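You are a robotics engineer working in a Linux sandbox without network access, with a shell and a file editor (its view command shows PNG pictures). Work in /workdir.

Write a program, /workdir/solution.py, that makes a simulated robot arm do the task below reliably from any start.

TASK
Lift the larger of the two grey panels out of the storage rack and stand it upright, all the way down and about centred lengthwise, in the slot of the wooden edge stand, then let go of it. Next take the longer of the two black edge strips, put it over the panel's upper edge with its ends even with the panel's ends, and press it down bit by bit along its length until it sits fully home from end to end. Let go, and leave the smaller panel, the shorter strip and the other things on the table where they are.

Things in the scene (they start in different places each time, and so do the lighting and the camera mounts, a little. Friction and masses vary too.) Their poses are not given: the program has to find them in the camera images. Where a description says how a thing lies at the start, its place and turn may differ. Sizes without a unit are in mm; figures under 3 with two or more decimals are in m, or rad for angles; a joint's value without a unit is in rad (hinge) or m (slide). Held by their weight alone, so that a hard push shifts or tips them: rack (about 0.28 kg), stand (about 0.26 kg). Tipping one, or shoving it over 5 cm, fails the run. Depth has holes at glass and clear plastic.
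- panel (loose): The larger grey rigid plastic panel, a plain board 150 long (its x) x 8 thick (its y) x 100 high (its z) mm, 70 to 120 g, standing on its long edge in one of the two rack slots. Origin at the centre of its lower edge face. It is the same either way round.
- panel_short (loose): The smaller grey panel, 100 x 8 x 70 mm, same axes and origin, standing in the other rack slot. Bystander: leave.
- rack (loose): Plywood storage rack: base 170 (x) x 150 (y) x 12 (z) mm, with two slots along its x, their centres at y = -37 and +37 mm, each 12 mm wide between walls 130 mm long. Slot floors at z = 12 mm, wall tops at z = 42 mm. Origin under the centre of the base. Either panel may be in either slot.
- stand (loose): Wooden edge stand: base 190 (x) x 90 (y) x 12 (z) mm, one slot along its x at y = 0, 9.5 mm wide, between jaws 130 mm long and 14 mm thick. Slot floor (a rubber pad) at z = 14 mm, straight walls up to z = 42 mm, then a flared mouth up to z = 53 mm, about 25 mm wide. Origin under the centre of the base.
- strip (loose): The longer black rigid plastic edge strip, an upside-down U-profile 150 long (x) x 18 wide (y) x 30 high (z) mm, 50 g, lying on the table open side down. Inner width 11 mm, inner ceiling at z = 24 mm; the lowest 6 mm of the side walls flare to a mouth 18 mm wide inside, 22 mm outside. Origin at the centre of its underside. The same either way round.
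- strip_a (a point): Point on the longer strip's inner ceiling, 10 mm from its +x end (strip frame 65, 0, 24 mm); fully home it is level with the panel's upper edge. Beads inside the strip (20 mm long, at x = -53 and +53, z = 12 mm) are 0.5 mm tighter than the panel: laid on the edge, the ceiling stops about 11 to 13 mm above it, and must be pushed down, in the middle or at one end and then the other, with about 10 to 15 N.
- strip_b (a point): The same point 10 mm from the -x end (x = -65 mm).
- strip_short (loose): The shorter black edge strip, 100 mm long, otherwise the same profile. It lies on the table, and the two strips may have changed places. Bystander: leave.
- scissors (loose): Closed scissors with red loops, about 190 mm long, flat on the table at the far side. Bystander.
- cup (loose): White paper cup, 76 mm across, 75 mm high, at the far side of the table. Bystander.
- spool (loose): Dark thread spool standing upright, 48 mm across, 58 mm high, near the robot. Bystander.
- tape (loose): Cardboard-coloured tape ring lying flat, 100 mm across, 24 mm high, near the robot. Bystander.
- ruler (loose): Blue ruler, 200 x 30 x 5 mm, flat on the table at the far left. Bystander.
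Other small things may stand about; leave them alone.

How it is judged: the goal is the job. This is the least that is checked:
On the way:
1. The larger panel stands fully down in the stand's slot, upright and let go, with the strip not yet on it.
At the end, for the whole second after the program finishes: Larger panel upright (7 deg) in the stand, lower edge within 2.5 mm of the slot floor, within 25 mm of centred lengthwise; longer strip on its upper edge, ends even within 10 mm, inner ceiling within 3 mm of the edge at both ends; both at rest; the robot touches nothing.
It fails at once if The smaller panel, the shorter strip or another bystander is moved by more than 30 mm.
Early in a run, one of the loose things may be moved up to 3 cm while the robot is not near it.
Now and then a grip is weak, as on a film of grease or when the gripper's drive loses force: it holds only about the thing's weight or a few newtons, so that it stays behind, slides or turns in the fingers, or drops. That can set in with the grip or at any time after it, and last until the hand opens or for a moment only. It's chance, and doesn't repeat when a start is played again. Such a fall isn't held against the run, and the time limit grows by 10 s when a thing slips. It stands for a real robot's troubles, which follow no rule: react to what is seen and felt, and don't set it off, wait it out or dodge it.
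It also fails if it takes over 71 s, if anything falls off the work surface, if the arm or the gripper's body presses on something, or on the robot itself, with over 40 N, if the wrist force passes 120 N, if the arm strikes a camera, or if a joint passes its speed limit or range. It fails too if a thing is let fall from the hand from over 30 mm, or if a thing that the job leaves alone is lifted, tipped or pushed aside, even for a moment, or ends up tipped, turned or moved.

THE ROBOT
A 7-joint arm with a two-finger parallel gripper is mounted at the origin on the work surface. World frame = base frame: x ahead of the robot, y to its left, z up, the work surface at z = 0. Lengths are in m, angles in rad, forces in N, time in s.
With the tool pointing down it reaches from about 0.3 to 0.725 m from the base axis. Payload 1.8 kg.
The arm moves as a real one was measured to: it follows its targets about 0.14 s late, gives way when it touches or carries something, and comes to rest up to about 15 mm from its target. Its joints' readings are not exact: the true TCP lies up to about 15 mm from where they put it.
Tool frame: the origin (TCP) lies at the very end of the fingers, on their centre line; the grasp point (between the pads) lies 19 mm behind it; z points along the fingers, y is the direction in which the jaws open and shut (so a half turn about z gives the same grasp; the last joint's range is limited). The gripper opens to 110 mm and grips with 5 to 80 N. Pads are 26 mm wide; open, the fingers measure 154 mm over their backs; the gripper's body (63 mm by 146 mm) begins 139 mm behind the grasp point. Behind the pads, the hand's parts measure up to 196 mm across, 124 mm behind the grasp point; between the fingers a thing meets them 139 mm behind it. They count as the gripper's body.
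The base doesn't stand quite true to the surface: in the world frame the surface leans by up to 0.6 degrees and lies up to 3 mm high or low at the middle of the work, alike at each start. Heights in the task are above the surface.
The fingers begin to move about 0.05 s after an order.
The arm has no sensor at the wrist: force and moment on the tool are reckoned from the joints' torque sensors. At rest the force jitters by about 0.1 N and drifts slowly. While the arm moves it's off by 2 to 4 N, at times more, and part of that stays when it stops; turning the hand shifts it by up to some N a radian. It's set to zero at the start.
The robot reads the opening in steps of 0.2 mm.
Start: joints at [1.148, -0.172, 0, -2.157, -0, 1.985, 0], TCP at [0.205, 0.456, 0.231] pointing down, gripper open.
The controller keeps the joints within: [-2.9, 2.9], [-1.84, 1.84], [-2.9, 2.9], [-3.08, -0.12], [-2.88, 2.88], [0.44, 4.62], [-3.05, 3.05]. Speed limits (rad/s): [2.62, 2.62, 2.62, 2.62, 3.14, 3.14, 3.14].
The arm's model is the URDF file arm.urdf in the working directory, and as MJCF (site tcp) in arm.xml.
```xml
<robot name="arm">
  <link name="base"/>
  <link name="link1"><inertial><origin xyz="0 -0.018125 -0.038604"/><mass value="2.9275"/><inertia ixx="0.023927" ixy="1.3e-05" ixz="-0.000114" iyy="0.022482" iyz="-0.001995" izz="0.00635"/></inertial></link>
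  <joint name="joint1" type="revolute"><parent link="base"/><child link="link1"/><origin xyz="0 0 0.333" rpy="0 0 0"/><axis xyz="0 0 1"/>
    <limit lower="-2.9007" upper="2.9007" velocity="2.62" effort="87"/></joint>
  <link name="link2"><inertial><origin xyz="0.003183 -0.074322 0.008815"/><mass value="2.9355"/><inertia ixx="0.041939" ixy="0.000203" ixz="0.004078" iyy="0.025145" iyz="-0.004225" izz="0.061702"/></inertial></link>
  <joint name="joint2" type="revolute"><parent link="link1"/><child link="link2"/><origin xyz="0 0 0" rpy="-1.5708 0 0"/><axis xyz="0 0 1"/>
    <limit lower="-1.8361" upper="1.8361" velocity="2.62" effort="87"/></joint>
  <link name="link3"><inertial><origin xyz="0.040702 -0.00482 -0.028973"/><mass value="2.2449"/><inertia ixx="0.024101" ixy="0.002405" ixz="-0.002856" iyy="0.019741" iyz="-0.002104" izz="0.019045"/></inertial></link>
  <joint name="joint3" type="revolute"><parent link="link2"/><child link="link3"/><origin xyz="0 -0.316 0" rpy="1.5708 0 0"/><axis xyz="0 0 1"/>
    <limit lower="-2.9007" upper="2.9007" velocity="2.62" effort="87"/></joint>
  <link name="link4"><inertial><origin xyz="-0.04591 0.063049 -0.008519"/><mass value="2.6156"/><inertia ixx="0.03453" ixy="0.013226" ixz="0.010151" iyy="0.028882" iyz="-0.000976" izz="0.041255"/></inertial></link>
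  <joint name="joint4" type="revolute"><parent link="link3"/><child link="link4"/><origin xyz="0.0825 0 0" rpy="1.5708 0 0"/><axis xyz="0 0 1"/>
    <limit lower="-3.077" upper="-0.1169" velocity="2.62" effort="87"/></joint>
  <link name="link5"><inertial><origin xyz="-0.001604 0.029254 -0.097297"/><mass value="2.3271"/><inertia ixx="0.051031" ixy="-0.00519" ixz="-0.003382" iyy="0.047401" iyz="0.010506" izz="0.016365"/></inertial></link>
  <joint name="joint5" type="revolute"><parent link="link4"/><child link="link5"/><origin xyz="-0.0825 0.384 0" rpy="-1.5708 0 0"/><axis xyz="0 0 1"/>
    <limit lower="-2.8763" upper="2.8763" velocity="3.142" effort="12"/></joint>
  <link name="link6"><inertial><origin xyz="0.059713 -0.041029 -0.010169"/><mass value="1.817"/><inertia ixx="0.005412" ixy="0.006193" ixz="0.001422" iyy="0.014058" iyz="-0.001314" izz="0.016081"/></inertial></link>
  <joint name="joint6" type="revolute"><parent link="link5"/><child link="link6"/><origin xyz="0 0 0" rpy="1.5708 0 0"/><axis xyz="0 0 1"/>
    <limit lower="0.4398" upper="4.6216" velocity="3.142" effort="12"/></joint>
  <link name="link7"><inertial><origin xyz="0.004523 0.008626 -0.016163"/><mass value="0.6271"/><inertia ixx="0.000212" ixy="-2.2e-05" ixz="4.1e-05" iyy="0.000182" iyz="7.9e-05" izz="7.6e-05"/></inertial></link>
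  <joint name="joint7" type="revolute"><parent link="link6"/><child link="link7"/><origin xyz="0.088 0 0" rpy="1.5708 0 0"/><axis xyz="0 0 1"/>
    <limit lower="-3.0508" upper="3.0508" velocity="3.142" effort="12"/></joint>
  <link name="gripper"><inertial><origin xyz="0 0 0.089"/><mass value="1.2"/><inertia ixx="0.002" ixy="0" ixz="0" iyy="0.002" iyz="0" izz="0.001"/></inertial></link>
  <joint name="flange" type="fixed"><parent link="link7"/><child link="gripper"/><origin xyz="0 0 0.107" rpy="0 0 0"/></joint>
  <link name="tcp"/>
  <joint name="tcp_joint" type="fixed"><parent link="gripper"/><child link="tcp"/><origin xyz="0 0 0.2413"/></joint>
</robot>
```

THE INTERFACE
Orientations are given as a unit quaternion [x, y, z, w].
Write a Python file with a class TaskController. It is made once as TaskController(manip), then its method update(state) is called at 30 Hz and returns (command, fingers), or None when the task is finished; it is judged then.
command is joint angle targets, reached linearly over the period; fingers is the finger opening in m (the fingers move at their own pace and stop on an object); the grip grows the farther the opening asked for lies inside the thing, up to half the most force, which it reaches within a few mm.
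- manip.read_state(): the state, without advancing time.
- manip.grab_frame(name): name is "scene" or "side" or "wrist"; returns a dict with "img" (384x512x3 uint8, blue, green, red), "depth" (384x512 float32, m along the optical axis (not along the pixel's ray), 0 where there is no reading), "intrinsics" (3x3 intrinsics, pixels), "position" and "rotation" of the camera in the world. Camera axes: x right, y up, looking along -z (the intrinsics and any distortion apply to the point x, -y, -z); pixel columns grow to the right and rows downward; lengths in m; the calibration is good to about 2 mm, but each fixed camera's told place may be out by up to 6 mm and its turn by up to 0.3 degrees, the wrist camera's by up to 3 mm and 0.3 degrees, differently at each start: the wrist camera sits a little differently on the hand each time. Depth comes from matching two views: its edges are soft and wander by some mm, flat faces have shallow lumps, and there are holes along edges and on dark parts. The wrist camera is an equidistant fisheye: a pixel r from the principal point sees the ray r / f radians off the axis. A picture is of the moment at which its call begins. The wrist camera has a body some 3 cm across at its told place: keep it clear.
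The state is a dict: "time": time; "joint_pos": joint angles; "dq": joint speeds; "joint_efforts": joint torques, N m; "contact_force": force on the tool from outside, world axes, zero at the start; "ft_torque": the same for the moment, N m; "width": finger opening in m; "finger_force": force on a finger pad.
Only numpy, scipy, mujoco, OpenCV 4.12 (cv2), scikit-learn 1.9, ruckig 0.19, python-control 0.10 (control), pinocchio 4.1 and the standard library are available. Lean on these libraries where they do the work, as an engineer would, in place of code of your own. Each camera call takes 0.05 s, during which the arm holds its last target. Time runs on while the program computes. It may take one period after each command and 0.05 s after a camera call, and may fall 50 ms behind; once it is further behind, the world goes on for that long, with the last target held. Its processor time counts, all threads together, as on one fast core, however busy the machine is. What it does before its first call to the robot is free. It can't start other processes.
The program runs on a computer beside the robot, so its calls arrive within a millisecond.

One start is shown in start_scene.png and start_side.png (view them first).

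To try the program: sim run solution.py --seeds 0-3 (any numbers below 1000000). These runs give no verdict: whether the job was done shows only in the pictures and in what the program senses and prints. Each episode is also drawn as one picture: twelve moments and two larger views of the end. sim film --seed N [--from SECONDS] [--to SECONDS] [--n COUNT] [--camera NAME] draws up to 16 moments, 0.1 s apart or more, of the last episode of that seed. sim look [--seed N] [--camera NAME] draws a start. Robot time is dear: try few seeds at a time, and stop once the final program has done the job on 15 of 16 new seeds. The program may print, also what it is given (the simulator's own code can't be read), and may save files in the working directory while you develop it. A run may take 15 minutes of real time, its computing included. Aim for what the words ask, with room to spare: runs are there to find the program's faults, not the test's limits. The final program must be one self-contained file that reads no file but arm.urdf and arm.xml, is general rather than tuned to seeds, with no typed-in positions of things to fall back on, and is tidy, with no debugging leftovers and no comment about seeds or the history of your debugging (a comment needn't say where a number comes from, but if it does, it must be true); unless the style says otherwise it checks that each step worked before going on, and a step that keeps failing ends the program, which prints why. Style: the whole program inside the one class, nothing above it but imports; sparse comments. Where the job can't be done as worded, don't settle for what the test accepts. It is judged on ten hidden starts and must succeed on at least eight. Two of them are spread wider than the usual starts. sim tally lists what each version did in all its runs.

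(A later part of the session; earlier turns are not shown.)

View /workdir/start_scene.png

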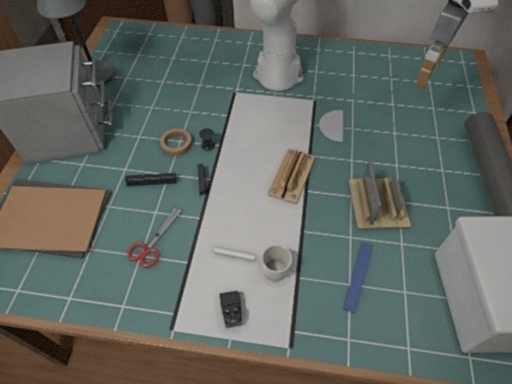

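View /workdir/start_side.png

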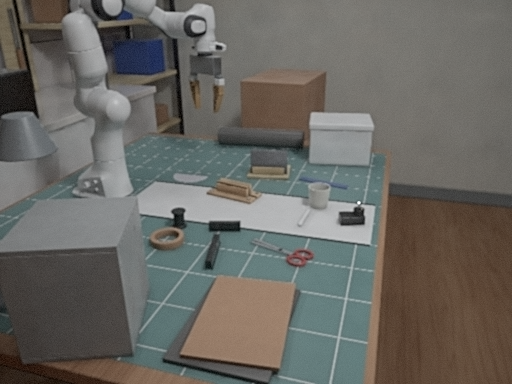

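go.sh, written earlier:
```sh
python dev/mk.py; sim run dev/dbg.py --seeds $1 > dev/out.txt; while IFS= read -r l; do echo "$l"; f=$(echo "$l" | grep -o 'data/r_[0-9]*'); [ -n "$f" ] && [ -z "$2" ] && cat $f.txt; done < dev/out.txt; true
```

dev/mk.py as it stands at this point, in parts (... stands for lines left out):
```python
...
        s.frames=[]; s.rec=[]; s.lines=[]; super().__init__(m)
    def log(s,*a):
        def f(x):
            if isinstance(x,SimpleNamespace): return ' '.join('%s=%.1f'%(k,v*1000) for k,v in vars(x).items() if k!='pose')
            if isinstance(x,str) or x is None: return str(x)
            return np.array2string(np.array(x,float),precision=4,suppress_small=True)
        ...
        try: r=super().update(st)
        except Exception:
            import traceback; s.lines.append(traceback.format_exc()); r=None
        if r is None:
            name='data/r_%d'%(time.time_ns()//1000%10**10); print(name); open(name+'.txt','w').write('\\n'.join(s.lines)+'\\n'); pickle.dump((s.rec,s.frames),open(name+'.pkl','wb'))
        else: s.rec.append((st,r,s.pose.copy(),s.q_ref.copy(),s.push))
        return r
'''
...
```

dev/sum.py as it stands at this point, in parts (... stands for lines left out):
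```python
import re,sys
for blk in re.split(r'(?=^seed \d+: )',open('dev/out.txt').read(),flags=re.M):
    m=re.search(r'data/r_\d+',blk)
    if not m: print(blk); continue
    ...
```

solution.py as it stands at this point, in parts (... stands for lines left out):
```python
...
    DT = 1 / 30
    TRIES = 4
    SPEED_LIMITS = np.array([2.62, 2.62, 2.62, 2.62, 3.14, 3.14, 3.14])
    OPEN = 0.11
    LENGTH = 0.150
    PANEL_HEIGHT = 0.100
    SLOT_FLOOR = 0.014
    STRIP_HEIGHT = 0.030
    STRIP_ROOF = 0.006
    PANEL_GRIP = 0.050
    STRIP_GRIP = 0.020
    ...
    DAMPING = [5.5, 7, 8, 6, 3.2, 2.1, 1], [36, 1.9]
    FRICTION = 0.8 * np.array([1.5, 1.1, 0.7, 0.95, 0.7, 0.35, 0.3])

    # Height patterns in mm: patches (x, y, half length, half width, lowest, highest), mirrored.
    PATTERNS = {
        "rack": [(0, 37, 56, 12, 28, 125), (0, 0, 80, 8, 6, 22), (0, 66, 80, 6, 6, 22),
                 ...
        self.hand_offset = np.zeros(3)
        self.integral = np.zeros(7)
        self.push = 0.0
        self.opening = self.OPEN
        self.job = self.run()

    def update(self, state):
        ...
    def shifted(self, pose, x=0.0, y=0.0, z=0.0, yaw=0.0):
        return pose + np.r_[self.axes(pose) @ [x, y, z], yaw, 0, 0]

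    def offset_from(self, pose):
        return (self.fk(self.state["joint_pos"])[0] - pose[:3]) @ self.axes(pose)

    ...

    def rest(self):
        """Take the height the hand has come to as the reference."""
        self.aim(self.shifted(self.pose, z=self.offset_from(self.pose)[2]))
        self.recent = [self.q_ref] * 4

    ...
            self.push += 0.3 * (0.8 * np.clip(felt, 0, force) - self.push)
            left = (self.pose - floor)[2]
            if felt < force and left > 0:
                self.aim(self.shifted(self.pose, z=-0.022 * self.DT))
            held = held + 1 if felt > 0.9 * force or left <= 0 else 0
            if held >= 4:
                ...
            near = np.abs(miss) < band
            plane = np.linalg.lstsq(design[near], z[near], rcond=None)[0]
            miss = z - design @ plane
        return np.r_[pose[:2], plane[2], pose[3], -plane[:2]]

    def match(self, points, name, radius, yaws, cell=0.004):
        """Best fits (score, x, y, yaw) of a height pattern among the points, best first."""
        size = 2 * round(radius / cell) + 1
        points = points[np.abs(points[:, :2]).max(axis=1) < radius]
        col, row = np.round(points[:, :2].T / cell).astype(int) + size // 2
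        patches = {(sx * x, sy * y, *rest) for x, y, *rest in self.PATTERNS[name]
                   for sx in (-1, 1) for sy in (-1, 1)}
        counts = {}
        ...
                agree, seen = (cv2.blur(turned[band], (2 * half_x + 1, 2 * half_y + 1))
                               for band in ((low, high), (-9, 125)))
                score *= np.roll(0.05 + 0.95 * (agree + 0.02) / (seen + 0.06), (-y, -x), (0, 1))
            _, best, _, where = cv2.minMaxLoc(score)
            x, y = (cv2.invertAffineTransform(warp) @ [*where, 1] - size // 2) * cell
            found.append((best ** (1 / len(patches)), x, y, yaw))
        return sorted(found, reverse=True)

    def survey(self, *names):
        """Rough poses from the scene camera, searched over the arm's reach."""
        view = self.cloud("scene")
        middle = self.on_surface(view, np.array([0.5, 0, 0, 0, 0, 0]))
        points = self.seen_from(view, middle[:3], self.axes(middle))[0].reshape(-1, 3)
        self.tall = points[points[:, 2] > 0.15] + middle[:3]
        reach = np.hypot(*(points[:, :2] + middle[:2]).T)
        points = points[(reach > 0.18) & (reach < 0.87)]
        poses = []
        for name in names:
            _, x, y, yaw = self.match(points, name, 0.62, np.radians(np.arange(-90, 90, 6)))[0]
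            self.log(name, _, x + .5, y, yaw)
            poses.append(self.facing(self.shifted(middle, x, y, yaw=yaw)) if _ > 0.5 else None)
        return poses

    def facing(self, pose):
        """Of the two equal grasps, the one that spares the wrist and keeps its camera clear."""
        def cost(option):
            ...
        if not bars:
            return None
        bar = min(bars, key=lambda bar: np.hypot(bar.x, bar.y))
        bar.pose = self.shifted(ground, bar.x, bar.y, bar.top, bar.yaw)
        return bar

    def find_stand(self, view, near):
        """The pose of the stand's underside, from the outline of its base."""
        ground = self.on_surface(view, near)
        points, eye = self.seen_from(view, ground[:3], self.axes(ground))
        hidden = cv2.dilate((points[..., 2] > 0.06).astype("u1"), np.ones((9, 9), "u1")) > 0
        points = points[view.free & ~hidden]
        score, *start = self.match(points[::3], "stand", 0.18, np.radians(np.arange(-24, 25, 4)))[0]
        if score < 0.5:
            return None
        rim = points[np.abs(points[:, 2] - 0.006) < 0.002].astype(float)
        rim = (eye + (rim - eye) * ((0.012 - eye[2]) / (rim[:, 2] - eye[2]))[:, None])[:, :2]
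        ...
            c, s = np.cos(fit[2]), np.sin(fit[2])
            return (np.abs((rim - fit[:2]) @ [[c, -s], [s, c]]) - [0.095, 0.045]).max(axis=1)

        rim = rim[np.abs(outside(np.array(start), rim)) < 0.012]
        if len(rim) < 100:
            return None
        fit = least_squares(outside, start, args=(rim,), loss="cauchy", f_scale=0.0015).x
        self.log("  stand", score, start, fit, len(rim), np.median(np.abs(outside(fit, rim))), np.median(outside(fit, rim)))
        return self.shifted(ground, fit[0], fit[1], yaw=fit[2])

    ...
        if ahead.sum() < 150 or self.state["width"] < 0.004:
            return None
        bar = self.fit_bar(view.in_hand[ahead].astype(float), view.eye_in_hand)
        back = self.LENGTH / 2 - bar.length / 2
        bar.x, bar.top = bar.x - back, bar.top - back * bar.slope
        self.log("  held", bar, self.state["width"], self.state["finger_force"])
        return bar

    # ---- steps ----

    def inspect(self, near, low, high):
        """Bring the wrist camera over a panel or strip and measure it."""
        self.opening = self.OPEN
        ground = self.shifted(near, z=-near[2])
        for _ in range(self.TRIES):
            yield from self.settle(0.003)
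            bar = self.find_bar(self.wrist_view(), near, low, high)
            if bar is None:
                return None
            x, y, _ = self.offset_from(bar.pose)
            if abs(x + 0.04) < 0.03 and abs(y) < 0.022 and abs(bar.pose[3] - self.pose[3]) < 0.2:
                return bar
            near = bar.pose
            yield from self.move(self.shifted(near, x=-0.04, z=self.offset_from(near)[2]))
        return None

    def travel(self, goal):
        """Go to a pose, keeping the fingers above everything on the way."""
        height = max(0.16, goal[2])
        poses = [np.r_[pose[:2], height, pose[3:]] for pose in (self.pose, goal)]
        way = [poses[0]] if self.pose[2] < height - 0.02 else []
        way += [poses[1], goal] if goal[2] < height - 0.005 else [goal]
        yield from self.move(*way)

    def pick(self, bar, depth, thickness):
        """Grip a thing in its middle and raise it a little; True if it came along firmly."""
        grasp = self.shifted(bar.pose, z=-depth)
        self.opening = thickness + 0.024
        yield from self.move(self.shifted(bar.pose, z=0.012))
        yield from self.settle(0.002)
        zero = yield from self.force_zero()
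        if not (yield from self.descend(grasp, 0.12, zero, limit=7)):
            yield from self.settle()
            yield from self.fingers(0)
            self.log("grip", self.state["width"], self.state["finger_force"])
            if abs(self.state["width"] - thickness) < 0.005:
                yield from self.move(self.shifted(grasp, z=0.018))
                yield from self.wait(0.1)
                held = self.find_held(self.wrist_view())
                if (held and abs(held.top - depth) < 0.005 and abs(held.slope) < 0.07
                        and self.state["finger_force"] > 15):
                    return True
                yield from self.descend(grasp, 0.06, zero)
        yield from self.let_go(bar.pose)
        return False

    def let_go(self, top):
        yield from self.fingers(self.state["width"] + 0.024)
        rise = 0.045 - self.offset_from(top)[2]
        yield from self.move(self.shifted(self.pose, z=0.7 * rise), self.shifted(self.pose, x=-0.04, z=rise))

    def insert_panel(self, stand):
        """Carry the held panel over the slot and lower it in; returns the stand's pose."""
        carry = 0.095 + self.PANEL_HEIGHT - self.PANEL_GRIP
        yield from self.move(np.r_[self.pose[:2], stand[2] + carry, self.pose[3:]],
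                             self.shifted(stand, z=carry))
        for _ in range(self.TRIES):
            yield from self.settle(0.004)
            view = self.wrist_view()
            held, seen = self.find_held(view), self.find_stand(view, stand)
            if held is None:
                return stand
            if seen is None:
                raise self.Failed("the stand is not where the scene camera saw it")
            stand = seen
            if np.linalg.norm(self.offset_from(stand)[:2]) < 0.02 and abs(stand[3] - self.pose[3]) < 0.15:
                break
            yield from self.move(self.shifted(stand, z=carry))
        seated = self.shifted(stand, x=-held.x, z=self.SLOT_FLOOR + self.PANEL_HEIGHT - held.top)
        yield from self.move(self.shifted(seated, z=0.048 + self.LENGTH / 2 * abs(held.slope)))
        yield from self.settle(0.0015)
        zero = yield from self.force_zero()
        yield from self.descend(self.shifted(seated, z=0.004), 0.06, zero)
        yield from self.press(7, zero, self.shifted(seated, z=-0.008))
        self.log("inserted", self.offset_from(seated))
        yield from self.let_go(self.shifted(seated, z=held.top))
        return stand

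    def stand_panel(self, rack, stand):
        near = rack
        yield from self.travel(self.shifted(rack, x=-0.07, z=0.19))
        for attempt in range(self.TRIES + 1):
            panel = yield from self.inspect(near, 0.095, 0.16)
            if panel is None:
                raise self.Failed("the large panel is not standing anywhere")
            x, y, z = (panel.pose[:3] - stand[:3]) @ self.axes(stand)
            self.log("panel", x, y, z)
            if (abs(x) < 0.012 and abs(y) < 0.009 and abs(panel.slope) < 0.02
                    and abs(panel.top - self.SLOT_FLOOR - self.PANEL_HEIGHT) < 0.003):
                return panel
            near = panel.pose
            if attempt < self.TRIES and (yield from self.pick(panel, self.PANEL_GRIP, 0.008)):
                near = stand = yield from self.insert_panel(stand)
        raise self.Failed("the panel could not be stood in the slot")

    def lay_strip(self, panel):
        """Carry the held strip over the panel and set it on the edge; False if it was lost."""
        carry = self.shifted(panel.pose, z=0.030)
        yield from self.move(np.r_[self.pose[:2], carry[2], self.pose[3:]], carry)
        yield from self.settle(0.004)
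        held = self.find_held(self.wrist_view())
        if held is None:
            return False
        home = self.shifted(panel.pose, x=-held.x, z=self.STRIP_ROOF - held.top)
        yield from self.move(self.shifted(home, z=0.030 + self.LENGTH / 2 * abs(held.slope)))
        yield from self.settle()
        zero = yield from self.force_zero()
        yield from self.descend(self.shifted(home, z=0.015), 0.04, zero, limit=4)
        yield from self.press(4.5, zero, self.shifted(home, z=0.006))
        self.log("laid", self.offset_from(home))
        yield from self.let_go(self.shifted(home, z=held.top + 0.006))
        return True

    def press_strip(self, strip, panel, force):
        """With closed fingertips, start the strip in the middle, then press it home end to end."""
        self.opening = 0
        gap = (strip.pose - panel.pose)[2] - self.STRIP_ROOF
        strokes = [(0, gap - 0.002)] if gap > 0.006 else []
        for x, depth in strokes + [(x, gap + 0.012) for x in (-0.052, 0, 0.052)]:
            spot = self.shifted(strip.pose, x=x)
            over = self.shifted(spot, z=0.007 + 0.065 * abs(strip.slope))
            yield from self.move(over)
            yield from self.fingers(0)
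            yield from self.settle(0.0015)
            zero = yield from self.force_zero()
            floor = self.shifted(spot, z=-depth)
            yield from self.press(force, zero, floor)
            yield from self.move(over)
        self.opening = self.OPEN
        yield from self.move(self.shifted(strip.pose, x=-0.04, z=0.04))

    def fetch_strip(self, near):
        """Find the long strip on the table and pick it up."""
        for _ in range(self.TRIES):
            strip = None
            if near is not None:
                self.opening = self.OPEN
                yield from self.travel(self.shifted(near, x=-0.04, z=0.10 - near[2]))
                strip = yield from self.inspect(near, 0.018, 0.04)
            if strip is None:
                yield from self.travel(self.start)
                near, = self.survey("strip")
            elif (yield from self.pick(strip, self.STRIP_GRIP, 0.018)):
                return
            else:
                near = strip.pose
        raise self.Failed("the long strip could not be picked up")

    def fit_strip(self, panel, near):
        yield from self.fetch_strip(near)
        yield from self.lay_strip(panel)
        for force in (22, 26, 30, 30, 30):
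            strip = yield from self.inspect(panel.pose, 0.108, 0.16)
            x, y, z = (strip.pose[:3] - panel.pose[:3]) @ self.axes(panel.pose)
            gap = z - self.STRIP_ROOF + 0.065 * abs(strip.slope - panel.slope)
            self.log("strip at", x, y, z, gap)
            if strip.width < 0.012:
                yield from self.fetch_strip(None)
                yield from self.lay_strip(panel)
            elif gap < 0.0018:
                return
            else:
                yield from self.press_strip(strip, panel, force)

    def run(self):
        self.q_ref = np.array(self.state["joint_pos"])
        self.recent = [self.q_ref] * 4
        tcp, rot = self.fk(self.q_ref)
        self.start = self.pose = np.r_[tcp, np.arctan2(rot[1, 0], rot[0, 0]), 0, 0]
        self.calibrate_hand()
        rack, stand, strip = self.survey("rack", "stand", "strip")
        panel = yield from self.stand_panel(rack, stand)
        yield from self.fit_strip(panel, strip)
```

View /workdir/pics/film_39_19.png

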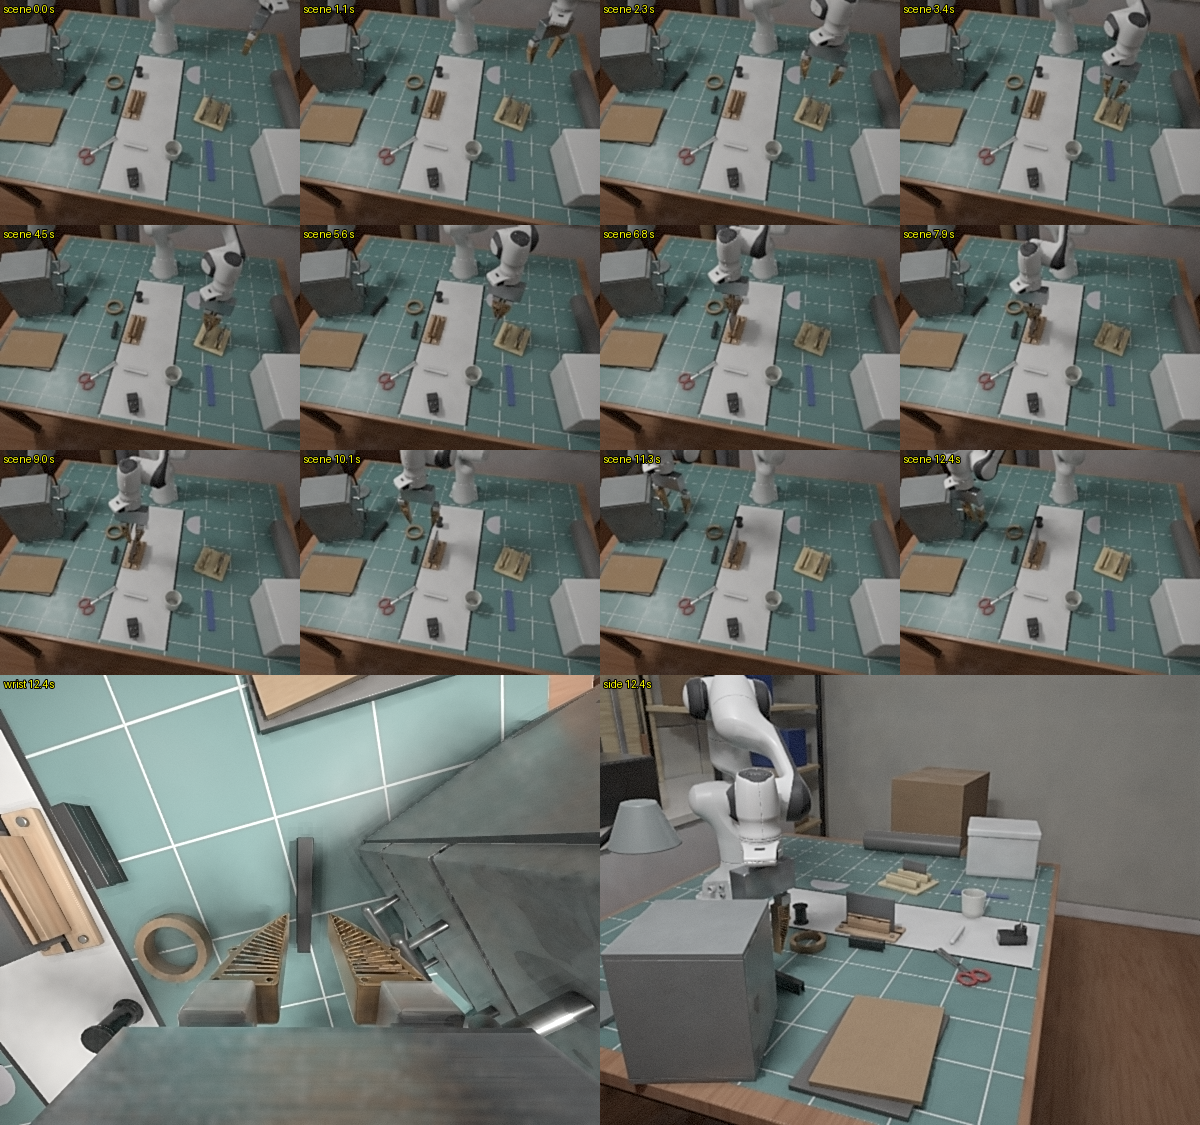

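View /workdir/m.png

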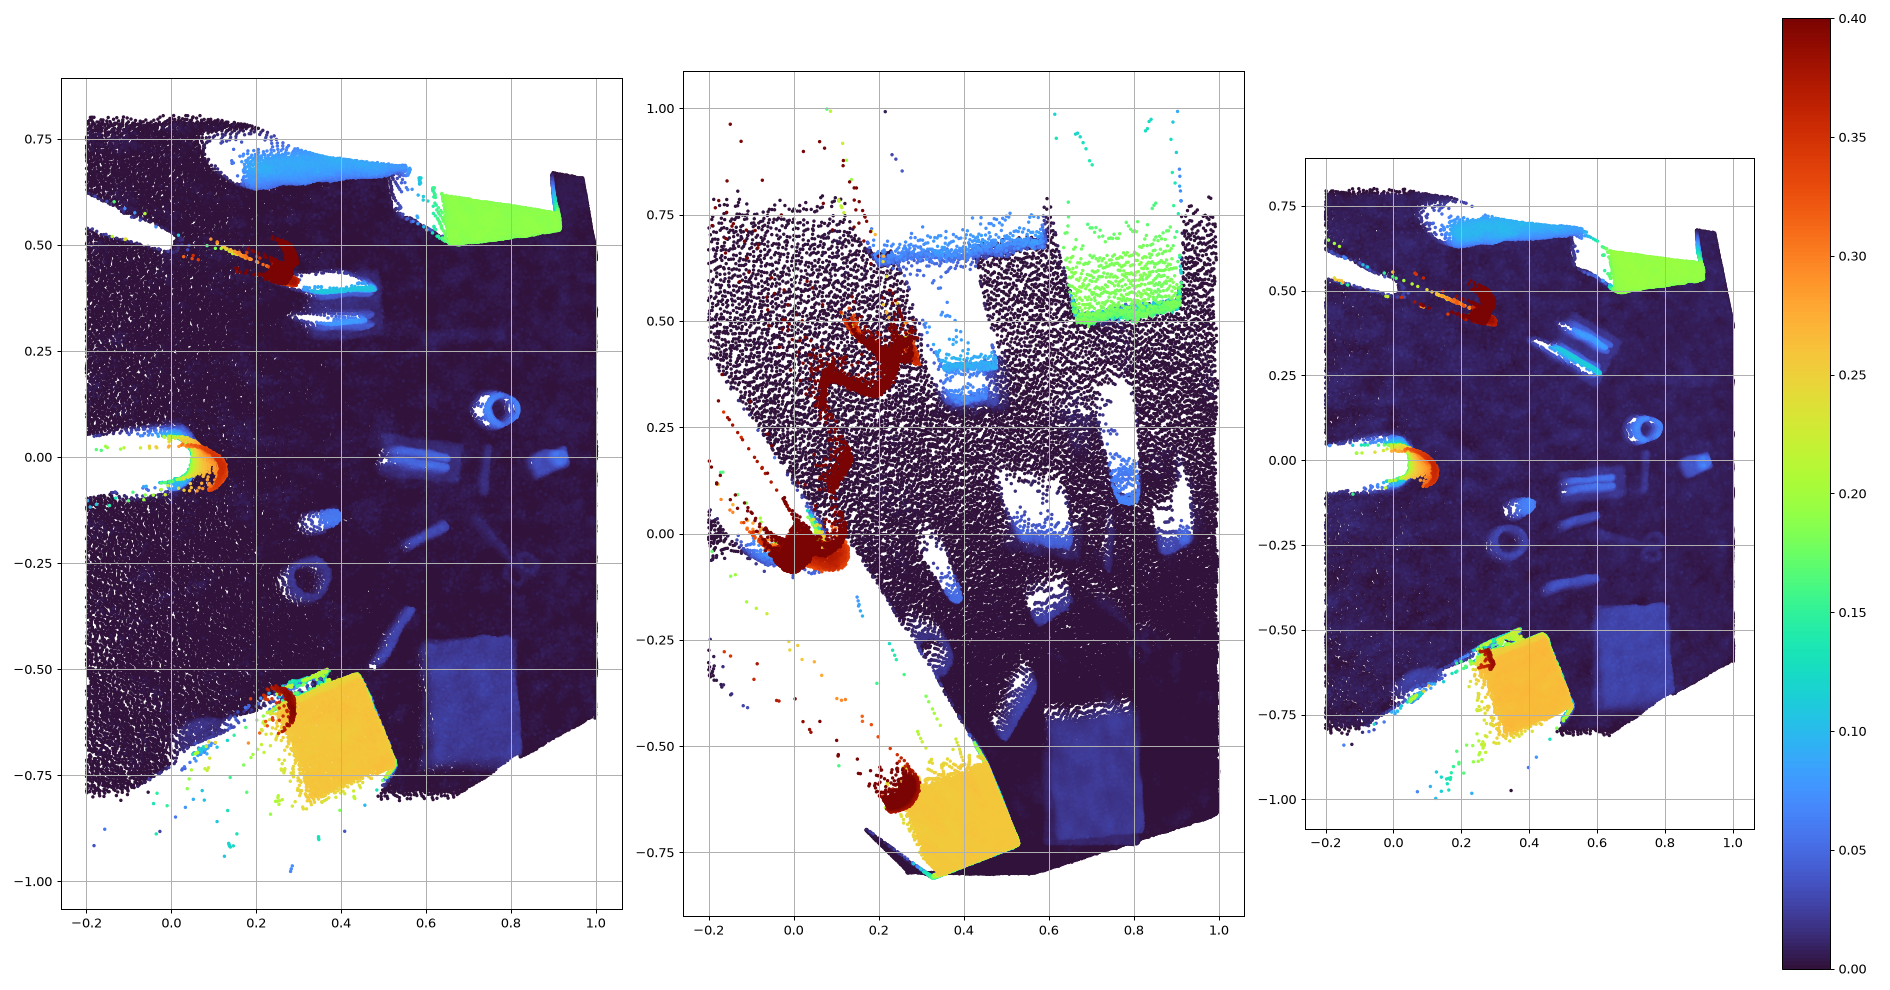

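```bash
cd /workdir; cat > dev/e4.py <<'E'
from ed import *
sub("    OPEN = 0.11\n","    LOOK_OPENING = 0.06\n    JAW_PLAY = 0.016\n")
sub("        self.opening = self.OPEN\n        self.job","        self.opening = self.LOOK_OPENING\n        self.job")
sub("    STRIP_HEIGHT = 0.030\n","")
sub('''    # Height patterns''','''    # Boxes round the hand in mm: (x, height over the fingertips, half sizes in x, y and z).
    HAND = np.array([(0, 12, 13, 28, 12), (0, 36, 13, 40, 12), (0, 103, 20, 68, 55),
                     (0, 200, 32, 73, 45), (80, 230, 30, 45, 30), (0, 350, 60, 60, 105)]) / 1000

    # Height patterns''')
sub('''    def offset_from(''','''    def tilted(self, pose, roll=0.0, pitch=0.0):
        axes = self.axes(pose) @ Rotation.from_euler("xy", [roll, pitch]).as_matrix()
        heading = axes[:, 0] - axes[:, 2] * axes[2, 0] / axes[2, 2]
        turn = (np.arctan2(heading[1], heading[0]) - pose[3] + np.pi) % (2 * np.pi) - np.pi
        return np.r_[pose[:3], pose[3] + turn, axes[:2, 2]]

    @staticmethod
    def raised(pose, height):
        return pose + [0, 0, height, 0, 0, 0]

    def grounded(self, pose):
        """The pose dropped onto the work surface as it was last seen."""
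        z = self.ground[2] - (pose[:2] - self.ground[:2]) @ self.ground[4:]
        return np.r_[pose[:2], z, pose[3], self.ground[4:]]

    def holding_at(self, held, pose):
        """The hand's pose that brings the middle of the held thing's top face to this pose."""
        hand = self.tilted(pose, pitch=np.clip(np.arctan(held.slope), -0.5, 0.5))
        return self.shifted(hand, x=-held.x, z=-held.top)

    def offset_from(''')
sub("self.aim(self.shifted(self.pose, z=self.offset_from(self.pose)[2]))","self.aim(self.raised(self.pose, self.fk(self.state[\"joint_pos\"])[0][2] - self.pose[2]))")
sub("self.aim(self.shifted(self.pose, z=-0.022 * self.DT))","self.aim(self.raised(self.pose, -0.02 * self.DT))")
sub('''        return np.r_[pose[:2], plane[2], pose[3], -plane[:2]]''','''        self.ground = np.r_[pose[:2], plane[2], pose[3], -plane[:2]]
        return self.ground''')
sub('''    def match(self, points, name, radius, yaws, cell=0.004):
        """Best fits (score, x, y, yaw) of a height pattern among the points, best first."""
        size = 2 * round(radius / cell) + 1
        points = points[np.abs(points[:, :2]).max(axis=1) < radius]
''','''    def match(self, points, name, radius, yaws, cell=0.004):
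        """Best place (x, y, yaw) for a height pattern within radius of the origin, or None."""
        size = 2 * round((radius + 0.12) / cell) + 1
        points = points[np.abs(points[:, :2]).max(axis=1) < radius + 0.118]
        allowed = (np.hypot(*(np.indices((size, size)) - size // 2)) * cell < radius).astype("u1")
''')
sub("cv2.minMaxLoc(score)","cv2.minMaxLoc(score, allowed)")
sub("        return sorted(found, reverse=True)\n","""        score, *place = max(found)
        self.log("  match", name, score, place)
        return np.array(place) if score > 0.6 else None
""")
method('survey','''
    def survey(self, *names):
        """Rough poses from the scene camera, searched over the arm's reach; None if not seen."""
        view = self.cloud("scene")
        middle = self.on_surface(view, np.array([0.5, 0, 0, 0, 0, 0]))
        points = self.seen_from(view, middle[:3], self.axes(middle))[0]
        tall = cv2.erode((points[..., 2] > 0.125).astype("u1"), np.ones((2, 2), "u1")) > 0
        self.tall = points[tall][::3] + middle[:3]
        reach = np.hypot(points[..., 0] + middle[0], points[..., 1])
        points = points[(reach > 0.18) & (reach < 0.87)]
        poses = []
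        for name in names:
            place = self.match(points, name, 0.58, np.radians(np.arange(-90, 90, 6)))
            poses.append(None if place is None else self.shifted(middle, *place[:2], yaw=place[2]))
        return poses
''')
method('facing','''
    def clearance(self, pose, points):
        local = (points - pose[:3]) @ self.axes(pose)
        local = local[np.hypot(local[:, 0], local[:, 1]) < 0.18]
        return min(np.linalg.norm(np.maximum(np.abs(local - [x, 0, z]) - half, 0), axis=1).min(initial=1)
                   for x, z, *half in self.HAND)

    def roomy_grasp(self, top, neighbours, flips):
        """The grasp of the strip, slid along it and leant sideways as needed to keep the hand clear."""
        bearing = np.arctan2(top[1], top[0])
        tall = self.tall[np.linalg.norm(self.tall[:, :2] - top[:2], axis=1) < 0.3]
        options = [(0.1 * abs(top[3] + flip - bearing / 2) + 8 * abs(x) + 1.5 * abs(roll), flip, x, roll)
                   for flip in flips if abs(top[3] + flip - bearing) < 2.6
                   for x in (0, -0.015, 0.015, -0.03, 0.03) for roll in np.arange(-3, 4) * 0.13]
        best = np.inf, None
        for cost, flip, x, roll in sorted(options):
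            if cost < best[0]:
                depth = self.STRIP_GRIP - 0.012 * abs(roll)
                grasp = self.tilted(self.shifted(self.shifted(top, yaw=flip), x=x, z=-depth), roll)
                room = min(self.clearance(self.raised(grasp, z), tall) for z in (0, 0.07))
                # The scene camera's points lie less surely in the hand's frame than the wrist's.
                cost += 60 * max(0, 0.03 - room) + 200 * max(0, 0.005 - self.clearance(grasp, neighbours))
                best = min(best, (cost, grasp), key=lambda option: option[0])
                if best[1] is grasp: note = cost, flip, x, roll, room, self.clearance(grasp, neighbours)
        self.log("note grasp", note)
        return best[1]
''')
sub('''        bar.pose = self.shifted(ground, bar.x, bar.y, bar.top, bar.yaw)
''','''        bar.pose = self.shifted(ground, bar.x, bar.y, bar.top, bar.yaw)
        other = view.free & (points[..., 2] > 0.008) & (np.abs(points[..., :2]).max(axis=-1) < 0.2)
        other = cv2.erode(other.astype("u1"), np.ones((3, 3), "u1")) > 0
        other = points[::2, ::2][other[::2, ::2]] @ self.axes(ground).T + ground[:3]
        bar.neighbours = other[np.abs((other - bar.pose[:3]) @ self.axes(bar.pose)[:, 1]) > 0.02]
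''')
sub('''        score, *start = self.match(points[::3], "stand", 0.18, np.radians(np.arange(-24, 25, 4)))[0]
        if score < 0.5:
            return None''','''        start = self.match(points[::3], "stand", 0.06, np.radians(np.arange(-24, 25, 4)))
        if start is None:
            return None''')
sub("outside(np.array(start), rim)","outside(start, rim)")
sub('self.log("  stand", score, start,','self.log("  stand", start,')
sub('''        back = self.LENGTH / 2 - bar.length / 2
''','''        back = (self.LENGTH / np.hypot(1, bar.slope) - bar.length) / 2
''')
s=open('solution.py').read()
s=s[:s.index('    # ---- steps ----')]+'''    # ---- steps ----

    def travel(self, goal):
        """Go to a pose with an empty hand, keeping the fingers above everything on the way."""
        self.opening = self.LOOK_OPENING
        height = max(self.ground[2] + 0.17, goal[2])
        up, over = (self.raised(pose, height - pose[2]) for pose in (self.pose, goal))
        way = [up] if self.pose[2] < height - 0.02 else []
        yield from self.move(*way, *([over, goal] if goal[2] < height - 0.005 else [goal]))

    def inspect(self, near, low, high):
        """Measure a panel or strip with the wrist camera, moving squarely over it if need be."""
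        for _ in range(self.TRIES):
            yield from self.settle(0.003)
            bar = self.find_bar(self.wrist_view(), near, low, high)
            if bar is None:
                return None
            x, y, z = -self.offset_from(bar.pose) @ self.axes(bar.pose).T @ self.axes(self.pose)
            turn = bar.pose[3] - self.pose[3]
            if abs(x - 0.04) < 0.03 and abs(y) < 0.02 and abs(turn) < 0.2:
                return bar
            near = bar.pose
            yield from self.move(self.shifted(self.pose, x=x - 0.04, y=y, yaw=turn))
        return None

    def pick(self, bar, grasp, thickness):
        """Grip a thing and raise it a little; True if it came along firmly, else it is let go."""
        depth = (bar.pose - grasp)[2]
        lean = np.linalg.norm(grasp[4:] - bar.pose[4:])
        self.opening = thickness + self.JAW_PLAY + 0.02 * lean
        yield from self.move(self.shifted(grasp, z=depth + 0.014))
        yield from self.settle(0.0015)
        zero = yield from self.force_zero()
        if not (yield from self.descend(grasp, 0.12, zero, limit=7)):
            yield from self.settle()
            yield from self.fingers(0)
            self.log("grip", self.state["width"], self.state["finger_force"])
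            if abs(self.state["width"] - thickness) < 0.005 and self.state["finger_force"] > 15:
                yield from self.move(self.raised(grasp, 0.018))
                yield from self.wait(0.1)
                held = self.find_held(self.wrist_view())
                if (held and abs(held.top - depth) < 0.004 + 0.01 * lean and abs(held.slope) < 0.07
                        and self.state["finger_force"] > 15):
                    return True
                yield from self.descend(grasp, 0.06, zero)
        print("the grip did not hold; letting go to try again")
        yield from self.let_go(bar.pose)
        return False

    def let_go(self, top):
        """Open, and back off to where the wrist camera sees the thing whose top is given."""
        yield from self.fingers(self.state["width"] + self.JAW_PLAY + 0.004)
        clear = self.shifted(self.pose, z=(top - self.pose)[2] + 0.025)
        yield from self.move(clear, self.shifted(clear, x=-0.04, z=0.02))
        self.opening = self.LOOK_OPENING

    def carry(self, goal):
        """Lift the held thing to the goal's height, then take it across."""
        yield from self.move(self.raised(self.pose, max(0, (goal - self.pose)[2])), goal)
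        yield from self.settle(0.004)

    def insert_panel(self, stand):
        """Carry the held panel over the slot and lower it in; returns the stand's pose."""
        # Its lower edge passes 25 mm over the small panel.
        height = 0.107 + self.PANEL_HEIGHT - self.PANEL_GRIP
        stand = self.grounded(stand)
        lift = max(0, self.ground[2] - stand[2])
        yield from self.carry(self.shifted(stand, z=height + lift))
        for _ in range(self.TRIES):
            view = self.wrist_view()
            held = self.find_held(view)
            if held is None:
                print("the panel has dropped")
                return stand
            stand = self.find_stand(view, stand)
            if stand is None:
                raise self.Failed("the stand is not where the scene camera saw it")
            if np.linalg.norm(self.offset_from(stand)[:2]) < 0.03 and abs(stand[3] - self.pose[3]) < 0.2:
                break
            yield from self.carry(self.shifted(stand, z=height))
        top = self.shifted(stand, z=self.SLOT_FLOOR + self.PANEL_HEIGHT)
        mouth, near, beyond = (self.holding_at(held, self.shifted(top, z=z)) for z in (0.05, 0.004, -0.008))
        yield from self.move(mouth)
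        yield from self.settle(0.0015)
        zero = yield from self.force_zero()
        yield from self.descend(near, 0.07, zero)
        yield from self.press(7, zero, beyond)
        yield from self.let_go(top)
        return stand

    def stand_panel(self, rack, stand):
        """Move the large panel from the rack to the stand; returns its measured upper edge."""
        near = rack
        yield from self.travel(self.shifted(rack, x=-0.08, z=0.19))
        for attempt in range(self.TRIES + 1):
            panel = yield from self.inspect(near, 0.095, 0.16)
            if panel is None:
                raise self.Failed("the large panel is not standing where it should be")
            x, y, _ = (panel.pose[:3] - stand[:3]) @ self.axes(stand)
            self.log("panel", x, y, panel.top)
            if (abs(x) < 0.012 and abs(y) < 0.009 and abs(panel.slope) < 0.02
                    and abs(panel.top - self.SLOT_FLOOR - self.PANEL_HEIGHT) < 0.003):
                return panel
            near, grasp = panel.pose, self.shifted(panel.pose, z=-self.PANEL_GRIP)
            if attempt < self.TRIES and (yield from self.pick(panel, grasp, 0.008)):
                near = stand = yield from self.insert_panel(stand)
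        raise self.Failed("the panel could not be stood in the slot")

    def fetch_strip(self, near):
        """Find the long strip on the table and pick it up."""
        strip = None
        for _ in range(self.TRIES + 1):
            if strip is None:
                if near is None:
                    yield from self.travel(self.start)
                    near, = self.survey("strip")
                if near is None:
                    raise self.Failed("the long strip is not standing on the table")
                near = self.shifted(self.grounded(near), z=0.03)
                grasp = self.roomy_grasp(near, np.empty((0, 3)), (-np.pi, 0, np.pi))
                near[3] = grasp[3]
                back = 0.04 + (grasp - near)[:3] @ self.axes(grasp)[:, 0]
                yield from self.travel(self.shifted(grasp, x=-back, z=0.095))
            strip = yield from self.inspect(near, 0.018, 0.04)
            if strip is None:
                near = None
            elif strip.top < 0.026 or strip.width > 0.023:
                raise self.Failed("the long strip has fallen over")
            elif (yield from self.pick(strip, self.roomy_grasp(strip.pose, strip.neighbours, (0,)), 0.018)):
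                return
            else:
                near = strip.pose
        raise self.Failed("the long strip could not be picked up")

    def lay_strip(self, panel):
        """Set the held strip on the panel's edge and start it while the jaws keep it square."""
        yield from self.carry(self.shifted(panel.pose, z=0.036))
        held = self.find_held(self.wrist_view())
        if held is None:
            print("the strip has dropped")
            self.opening = self.LOOK_OPENING
            return
        home = self.shifted(panel.pose, z=self.STRIP_ROOF)
        mouth, near, started = (self.holding_at(held, self.shifted(home, z=z)) for z in (0.03, 0.015, 0.004))
        yield from self.move(mouth)
        yield from self.settle()
        zero = yield from self.force_zero()
        blocked = yield from self.descend(near, 0.04, zero)
        yield from self.press(5 if blocked else 24, zero, started)
        yield from self.let_go(self.shifted(home, z=0.012))

    def press_strip(self, strip, force):
        """Press the strip home from end to end, the closed fingertips lying across it."""
        self.opening = 0
        turn = np.copysign(np.pi / 2, np.arctan2(strip.pose[1], strip.pose[0]) - strip.pose[3])
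        lead = [self.shifted(strip.pose, x=0.052, z=0.025, yaw=turn)]
        for x in (0.052, 0, -0.052):
            over = self.shifted(strip.pose, x=x, z=0.007 + 0.065 * abs(strip.slope), yaw=turn)
            yield from self.move(*lead, over)
            yield from self.settle(0.0015)
            zero = yield from self.force_zero()
            yield from self.press(force, zero, self.raised(over, -0.03))
            lead = [over]
        yield from self.move(self.raised(over, 0.02), self.shifted(strip.pose, x=-0.04, z=0.045))
        yield from self.fingers(self.LOOK_OPENING)

    def fit_strip(self, panel, near):
        yield from self.fetch_strip(near)
        yield from self.lay_strip(panel)
        presses = 0
        for attempt in range(self.TRIES + 2):
            top = yield from self.inspect(panel.pose, 0.108, 0.16)
            if top is None:
                raise self.Failed("the panel is no longer seen in the stand")
            shift, y, height = (top.pose[:3] - panel.pose[:3]) @ self.axes(panel.pose)
            gap = height - self.STRIP_ROOF + 0.065 * abs(top.slope - panel.slope)
            self.log("strip at", shift, y, height, gap)
            if presses and gap < 0.0015:
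                if top.width < 0.012 or abs(shift) > 0.008:
                    raise self.Failed("the strip did not stay even with the panel")
                return
            if attempt > self.TRIES:
                break
            if top.width < 0.012:
                panel = top
                yield from self.fetch_strip(None)
                yield from self.lay_strip(panel)
            elif height > 0.016 and (abs(shift) > 0.005 or gap > 0.018):
                if (yield from self.pick(top, self.shifted(top.pose, z=-self.STRIP_GRIP), 0.018)):
                    yield from self.lay_strip(panel)
            else:
                yield from self.press_strip(top, 20 + 4 * presses)
                presses += 1
        raise self.Failed("the strip could not be pressed home")

    def run(self):
        self.q_ref = np.array(self.state["joint_pos"])
        self.recent = [self.q_ref] * 4
        tcp, rot = self.fk(self.q_ref)
        self.start = self.pose = np.r_[tcp, np.arctan2(rot[1, 0], rot[0, 0]), 0, 0]
        self.calibrate_hand()
        for _ in range(self.TRIES):
            rack, stand, strip = self.survey("rack", "stand", "strip")
            if rack is not None and stand is not None:
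                break
        else:
            raise self.Failed("the scene camera does not show the rack and the stand")
        panel = yield from self.stand_panel(rack, stand)
        yield from self.fit_strip(panel, strip)
'''
open('solution.py','w').write(s)
sub("vars(x).items() if k!='pose'","vars(x).items() if k not in('pose','neighbours')",'dev/mk.py')
sub("        if r is None:\n","        if r is None:\n            s.cloud('scene'); s.cloud('side')\n",'dev/mk.py')
E
python dev/e4.py
cat >> dev/sum.py <<'E'
import pickle,cv2,numpy as np
I=[]
for sd,n in re.findall(r'^seed (\d+): ran.*?(data/r_\d+)',open('dev/out.txt').read(),flags=re.M|re.S):
    rec,fr=pickle.load(open(n+'.pkl','rb')); S=[cv2.cvtColor(f[1]['img'],cv2.COLOR_BGR2GRAY) for f in fr if f[0]=='scene']
    im=np.dstack([S[-1],S[-1],S[0]])[70:340,50:480].copy(); cv2.putText(im,sd,(5,20),0,.7,(0,255,255),2); I.append(im)
I+=[I[0]*0]*(-len(I)%4); cv2.imwrite('m.png',np.vstack([np.hstack(I[i:i+4]) for i in range(0,len(I),4)]))
E
bash dev/go.sh 7,16,17,19; python dev/sum.py >/dev/null
```

View /workdir/m.png

```text
seed 7: ran (28.99 s, 0.59 s of it while the program computed)
  peaks (forces smoothed over 0.04 s; joint_speed as a share of its limit): {'wrist_N': 26.06, 'joint_speed': 0.57}
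  printed:
    done
    data/r_3541647206
0.00 hand [ 0.     -0.0005  0.    ]
0.00   match rack 0.9278 [ 0.0375  0.2416 -0.4189]
0.00   match stand 0.9083 [ 0.0107 -0.0848  0.3142]
0.00   match strip 0.9591 [ 0.0332 -0.278   0.1047]
1.82   bar x=13.2 y=47.3 top=110.8 slope=-1.6 yaw=-8.8 length=147.1 width=7.7
2.54   bar x=1.9 y=2.8 top=110.9 slope=-0.3 yaw=-3.5 length=148.3 width=6.7
2.54 panel 0.1674 0.3283 0.1109
4.39 grip 0.006 40.0038
4.86   held x=0.2 y=0.2 top=49.5 slope=-0.1 yaw=11.1 length=55.7 width=7.4 0.006 40.0038
6.88   held x=0.2 y=0.5 top=49.6 slope=-0.9 yaw=9.9 length=55.7 width=6.9 0.006 40.0038
6.88   match stand 0.7879 [ 0.0245 -0.0063  0.0698]
6.88   stand [ 0.0245 -0.0063  0.0698] [ 0.0158 -0.0072  0.0425] 329. 0.0006 -0.0004
8.89 press 7. 10.9734 4.7338 16. [-0.0001  0.0001  0.0061] [-2.2456 -2.3074 11.7261]
10.19   bar x=0.3 y=-0.2 top=112.7 slope=0.1 yaw=4.9 length=148.2 width=6.2
10.19 panel 0.0003 -0.0001 0.1127
10.19 note grasp [0.0345 0.     0.     0.     1.     1.    ]
11.47   bar x=2.0 y=9.8 top=29.3 slope=-0.3 yaw=61.1 length=149.1 width=16.3
11.47 note grasp [0.0399 0.     0.     0.     1.     0.0563]
13.09 grip 0.0157 39.9999
13.56   held x=0.2 y=0.2 top=19.4 slope=-1.5 yaw=4.6 length=56.1 width=15.8 0.0157 40.
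14.91   held x=0.2 y=0.4 top=19.5 slope=-3.9 yaw=1.2 length=56.0 width=16.4 0.0157 40.
16.69 press 24. 10.552 9.2291 20. [ 0.0001 -0.0003  0.0001] [ 1.8983 -1.9469 11.9073]
17.93   bar x=2.1 y=-0.7 top=122.3 slope=5.9 yaw=1.8 length=148.1 width=16.3
17.93 strip at 0.0002 -0. 0.0096 0.004
21.14 press 20. 23.0636 14.3051 29. [0.0005 0.0009 0.0164] [-6.8519 -5.2108 24.2992]
23.14 press 20. 27.0299 14.875 29. [ 0.0009 -0.0005  0.0165] [-7.6605 -5.6098 26.2942]
25.07 press 20. 28.1043 13.9393 27. [ 0.0005 -0.0001  0.0169] [-8.5992 -6.8838 27.1533]
27.54   bar x=3.9 y=-1.7 top=118.8 slope=-0.4 yaw=3.2 length=147.4 width=16.3
27.54 strip at 0.002 -0.001 0.0061 0.0001
seed 16: ran (29.04 s, 0.57 s of it while the program computed)
  peaks (forces smoothed over 0.04 s; joint_speed as a share of its limit): {'wrist_N': 28.39, 'joint_speed': 0.56}
  printed:
    done
    data/r_3543559867
0.00 hand [ 0.     -0.0002  0.    ]
0.00   match rack 0.8846 [0.0165 0.3266 0.2094]
0.00   match stand 0.896 [0.0038 0.0406 0.1047]
0.00   match strip 0.9448 [ 0.0607 -0.2468 -0.8378]
1.68   bar x=5.9 y=32.0 top=110.6 slope=1.0 yaw=5.2 length=147.4 width=7.3
2.36   bar x=3.1 y=2.2 top=110.6 slope=-1.2 yaw=3.4 length=146.3 width=6.7
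2.36 panel 0.0445 0.3164 0.1106
4.21 grip 0.006 40.0011
4.67   held x=-0.4 y=0.3 top=49.2 slope=-5.0 yaw=-2.4 length=55.2 width=7.1 0.006 40.0011
6.19   held x=-0.9 y=0.3 top=49.1 slope=-0.7 yaw=-1.5 length=54.7 width=7.3 0.006 40.0011
6.19   match stand 0.8799 [ 0.0139  0.0271 -0.0698]
6.19   stand [ 0.0139  0.0271 -0.0698] [0.0127 0.0255 0.0277] 252. 0.0005 -0.0002
8.28 press 7. 11.6088 4.8893 17. [-0.0001  0.0004  0.0056] [-6.7471  1.4293 12.3196]
9.57   bar x=0.7 y=0.2 top=112.4 slope=0.9 yaw=-9.2 length=147.1 width=6.8
9.57 panel 0.0008 0.0002 0.1124
9.57 note grasp [0.063 0.    0.    0.    1.    1.   ]
10.99   bar x=9.8 y=8.7 top=29.2 slope=2.8 yaw=-9.6 length=150.7 width=16.8
10.99 note grasp [0.0643 0.     0.     0.     1.     0.0527]
12.61 grip 0.0157 40.
13.07   held x=-0.4 y=0.2 top=19.0 slope=-1.1 yaw=-1.1 length=55.6 width=16.4 0.0157 40.
14.66   held x=-0.4 y=0.4 top=19.0 slope=0.7 yaw=-8.2 length=55.5 width=16.2 0.0157 40.
16.44 press 24. 14.5662 11.9622 20. [0.0001 0.     0.    ] [-2.5075  1.8611 14.0277]
17.68   bar x=3.8 y=0.2 top=122.5 slope=2.8 yaw=1.8 length=147.7 width=16.2
17.68 strip at 0.0016 0.0001 0.0101 0.0042
20.93 press 20. 24.425 14.4944 32. [ 0.     -0.0011  0.0143] [-1.0664 -0.8917 25.531 ]
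23.02 press 20. 28.1881 14.5542 32. [-0.0002 -0.      0.0144] [-4.6614 -0.0066 27.6749]
25.12 press 20. 27.8419 14.6868 32. [-0.0002  0.0001  0.0149] [-2.6298 -0.2455 27.2566]
27.59   bar x=4.4 y=0.3 top=118.4 slope=0.0 yaw=1.9 length=147.8 width=16.4
27.59 strip at 0.0023 0.0002 0.006 0.0001
seed 17: ran (30.57 s, 0.62 s of it while the program computed)
  peaks (forces smoothed over 0.04 s; joint_speed as a share of its limit): {'wrist_N': 27.74, 'joint_speed': 0.57}
  printed:
    done
    data/r_3544249318
0.00 hand [ 0.     -0.0002  0.    ]
0.00   match rack 0.9139 [0.0766 0.2167 0.2094]
0.00   match stand 0.9036 [ 0.026  -0.0174  0.1047]
0.00   match strip 0.9623 [ 0.0733 -0.2778  1.1519]
2.02   bar x=10.2 y=-31.9 top=111.0 slope=0.6 yaw=-20.6 length=147.5 width=8.0
2.70   bar x=2.4 y=-0.5 top=111.0 slope=0.8 yaw=-5.7 length=149.3 width=6.8
2.70 panel 0.0866 0.196 0.111
4.55 grip 0.006 39.9978
5.02   held x=1.3 y=0.5 top=49.7 slope=-3.1 yaw=-1.3 length=56.7 width=7.6 0.006 39.9978
6.37   held x=1.1 y=0.6 top=49.7 slope=-2.2 yaw=-1.0 length=56.6 width=7.3 0.006 39.9978
6.37   match stand 0.8225 [ 0.0162  0.0029 -0.0698]
6.37   stand [ 0.0162  0.0029 -0.0698] [0.0106 0.0038 0.0037] 313. 0.0007 -0.0002
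8.22 press 7. 9.2364 4.772 11. [-0.0005  0.0001  0.007 ] [ 1.8907 -0.8816  8.2272]
9.52   bar x=-0.5 y=-0.3 top=112.9 slope=-1.0 yaw=-0.9 length=147.9 width=6.8
9.52 panel -0.0004 -0.0002 0.1129
9.52 note grasp [0.1378 0.     0.     0.     1.     1.    ]
11.67   bar x=34.3 y=-12.8 top=29.4 slope=-1.5 yaw=13.2 length=150.1 width=17.1
12.28   bar x=0.5 y=-0.5 top=29.4 slope=-2.5 yaw=-1.7 length=149.4 width=16.2
12.28 note grasp [0.1363 0.     0.     0.     1.     0.037 ]
13.90 grip 0.0157 40.
14.37   held x=1.7 y=0.1 top=19.7 slope=-4.0 yaw=-8.9 length=57.4 width=16.7 0.0157 40.
16.48   held x=1.6 y=0.1 top=19.8 slope=-4.3 yaw=-24.9 length=56.5 width=16.2 0.0157 40.
18.23 press 24. 15.3237 12.7053 20. [ 0.0001  0.     -0.0001] [ 4.9602  0.0283 16.3404]
19.47   bar x=2.9 y=-0.2 top=122.4 slope=4.0 yaw=-0.3 length=147.8 width=16.4
19.47 strip at 0.0006 -0.0001 0.0095 0.0038
22.62 press 20. 25.0321 14.5697 29. [0.0001 0.0011 0.0158] [ 1.0952 -4.3596 25.5935]
24.62 press 20. 26.842 14.7221 29. [ 0.0001 -0.0002  0.0161] [-1.7952 -5.151  28.4633]
26.65 press 20. 26.7861 14.4304 30. [ 0.0001 -0.0002  0.0166] [-1.1152 -4.5736 27.5108]
29.12   bar x=3.2 y=-0.1 top=119.0 slope=-1.1 yaw=1.0 length=146.6 width=15.6
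29.12 strip at 0.0009 -0. 0.0061 0.0001
seed 19: ran (29.12 s, 0.62 s of it while the program computed)
  peaks (forces smoothed over 0.04 s; joint_speed as a share of its limit): {'wrist_N': 24.4, 'joint_speed': 0.56}
  printed:
    done
    data/r_3546132013
0.00 hand [ 0.     -0.0013  0.    ]
0.00   match rack 0.9118 [-0.029   0.3249 -0.3142]
0.00   match stand 0.9218 [-0.016 -0.084  0.   ]
0.00   match strip 0.9223 [-0.0884 -0.4351 -0.2094]
1.93   bar x=12.3 y=-23.7 top=111.0 slope=-0.6 yaw=33.3 length=147.9 width=8.1
2.61   bar x=3.3 y=1.6 top=111.0 slope=-0.0 yaw=-9.2 length=147.4 width=7.2
2.61 panel -0.0095 0.3807 0.111
4.46 grip 0.006 40.
4.92   held x=0.7 y=0.2 top=49.6 slope=-7.1 yaw=-2.0 length=56.2 width=7.5 0.006 39.9972
6.64   held x=0.2 y=0.3 top=49.4 slope=-3.5 yaw=-2.5 length=55.7 width=7.5 0.006 39.9972
6.64   match stand 0.8652 [ 0.02   -0.0014 -0.0698]
6.64   stand [ 0.02   -0.0014 -0.0698] [ 0.0194 -0.0012 -0.0452] 336. 0.0005 -0.0003
8.66 press 7. 12.0415 4.8425 16. [-0.0001 -0.      0.0062] [-1.227   0.1109 11.4982]
9.96   bar x=1.3 y=0.0 top=112.8 slope=0.9 yaw=-3.3 length=147.8 width=6.9
9.96 panel 0.0013 0.0001 0.1128
9.96 note grasp [ 0.6048  0.      0.     -0.39    0.0309  1.    ]
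11.44   bar x=48.5 y=-90.3 top=37.4 slope=-2.3 yaw=-189.1 length=122.1 width=50.7
11.44   bar x=-6.2 y=2.9 top=29.3 slope=1.9 yaw=-42.4 length=148.9 width=20.6
11.44 note grasp [ 0.5997  0.      0.     -0.39    0.0374  0.0272]
13.03 grip 0.0181 37.3666
13.49   held x=-1.6 y=-0.0 top=13.1 slope=-5.2 yaw=0.1 length=54.1 width=18.3 0.0168 37.9643
15.18   held x=-1.5 y=0.1 top=13.1 slope=-3.8 yaw=0.9 length=54.1 width=18.0 0.0168 37.964
16.79 press 24. 22.5167 16.6976 19. [-0.0001 -0.0002  0.003 ] [-1.3476 -0.8388 21.8797]
17.99   bar x=3.6 y=-0.8 top=125.6 slope=-2.3 yaw=3.1 length=147.4 width=17.5
17.99 strip at 0.001 -0.0011 0.0127 0.0069
21.21 press 20. 24.9343 14.9619 31. [-0.0004  0.0011  0.0143] [-0.8711  0.1278 23.551 ]
23.18 press 20. 20.7158 14.5483 28. [-0.     -0.0006  0.0149] [-3.1684 -1.362  18.466 ]
25.21 press 20. 27.1088 14.2475 30. [0.0002 0.0001 0.0152] [-4.4133 -0.1562 25.2336]
27.68   bar x=5.3 y=-0.0 top=118.9 slope=0.1 yaw=0.6 length=147.9 width=16.4
27.68 strip at 0.0027 -0.0003 0.0061 0.0001
seed 7 drawn, picture: /workdir/pics/film_43_7.png
seed 16 drawn, picture: /workdir/pics/film_43_16.png
seed 17 drawn, picture: /workdir/pics/film_43_17.png
seed 19 drawn, picture: /workdir/pics/film_43_19.png
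4 run
```

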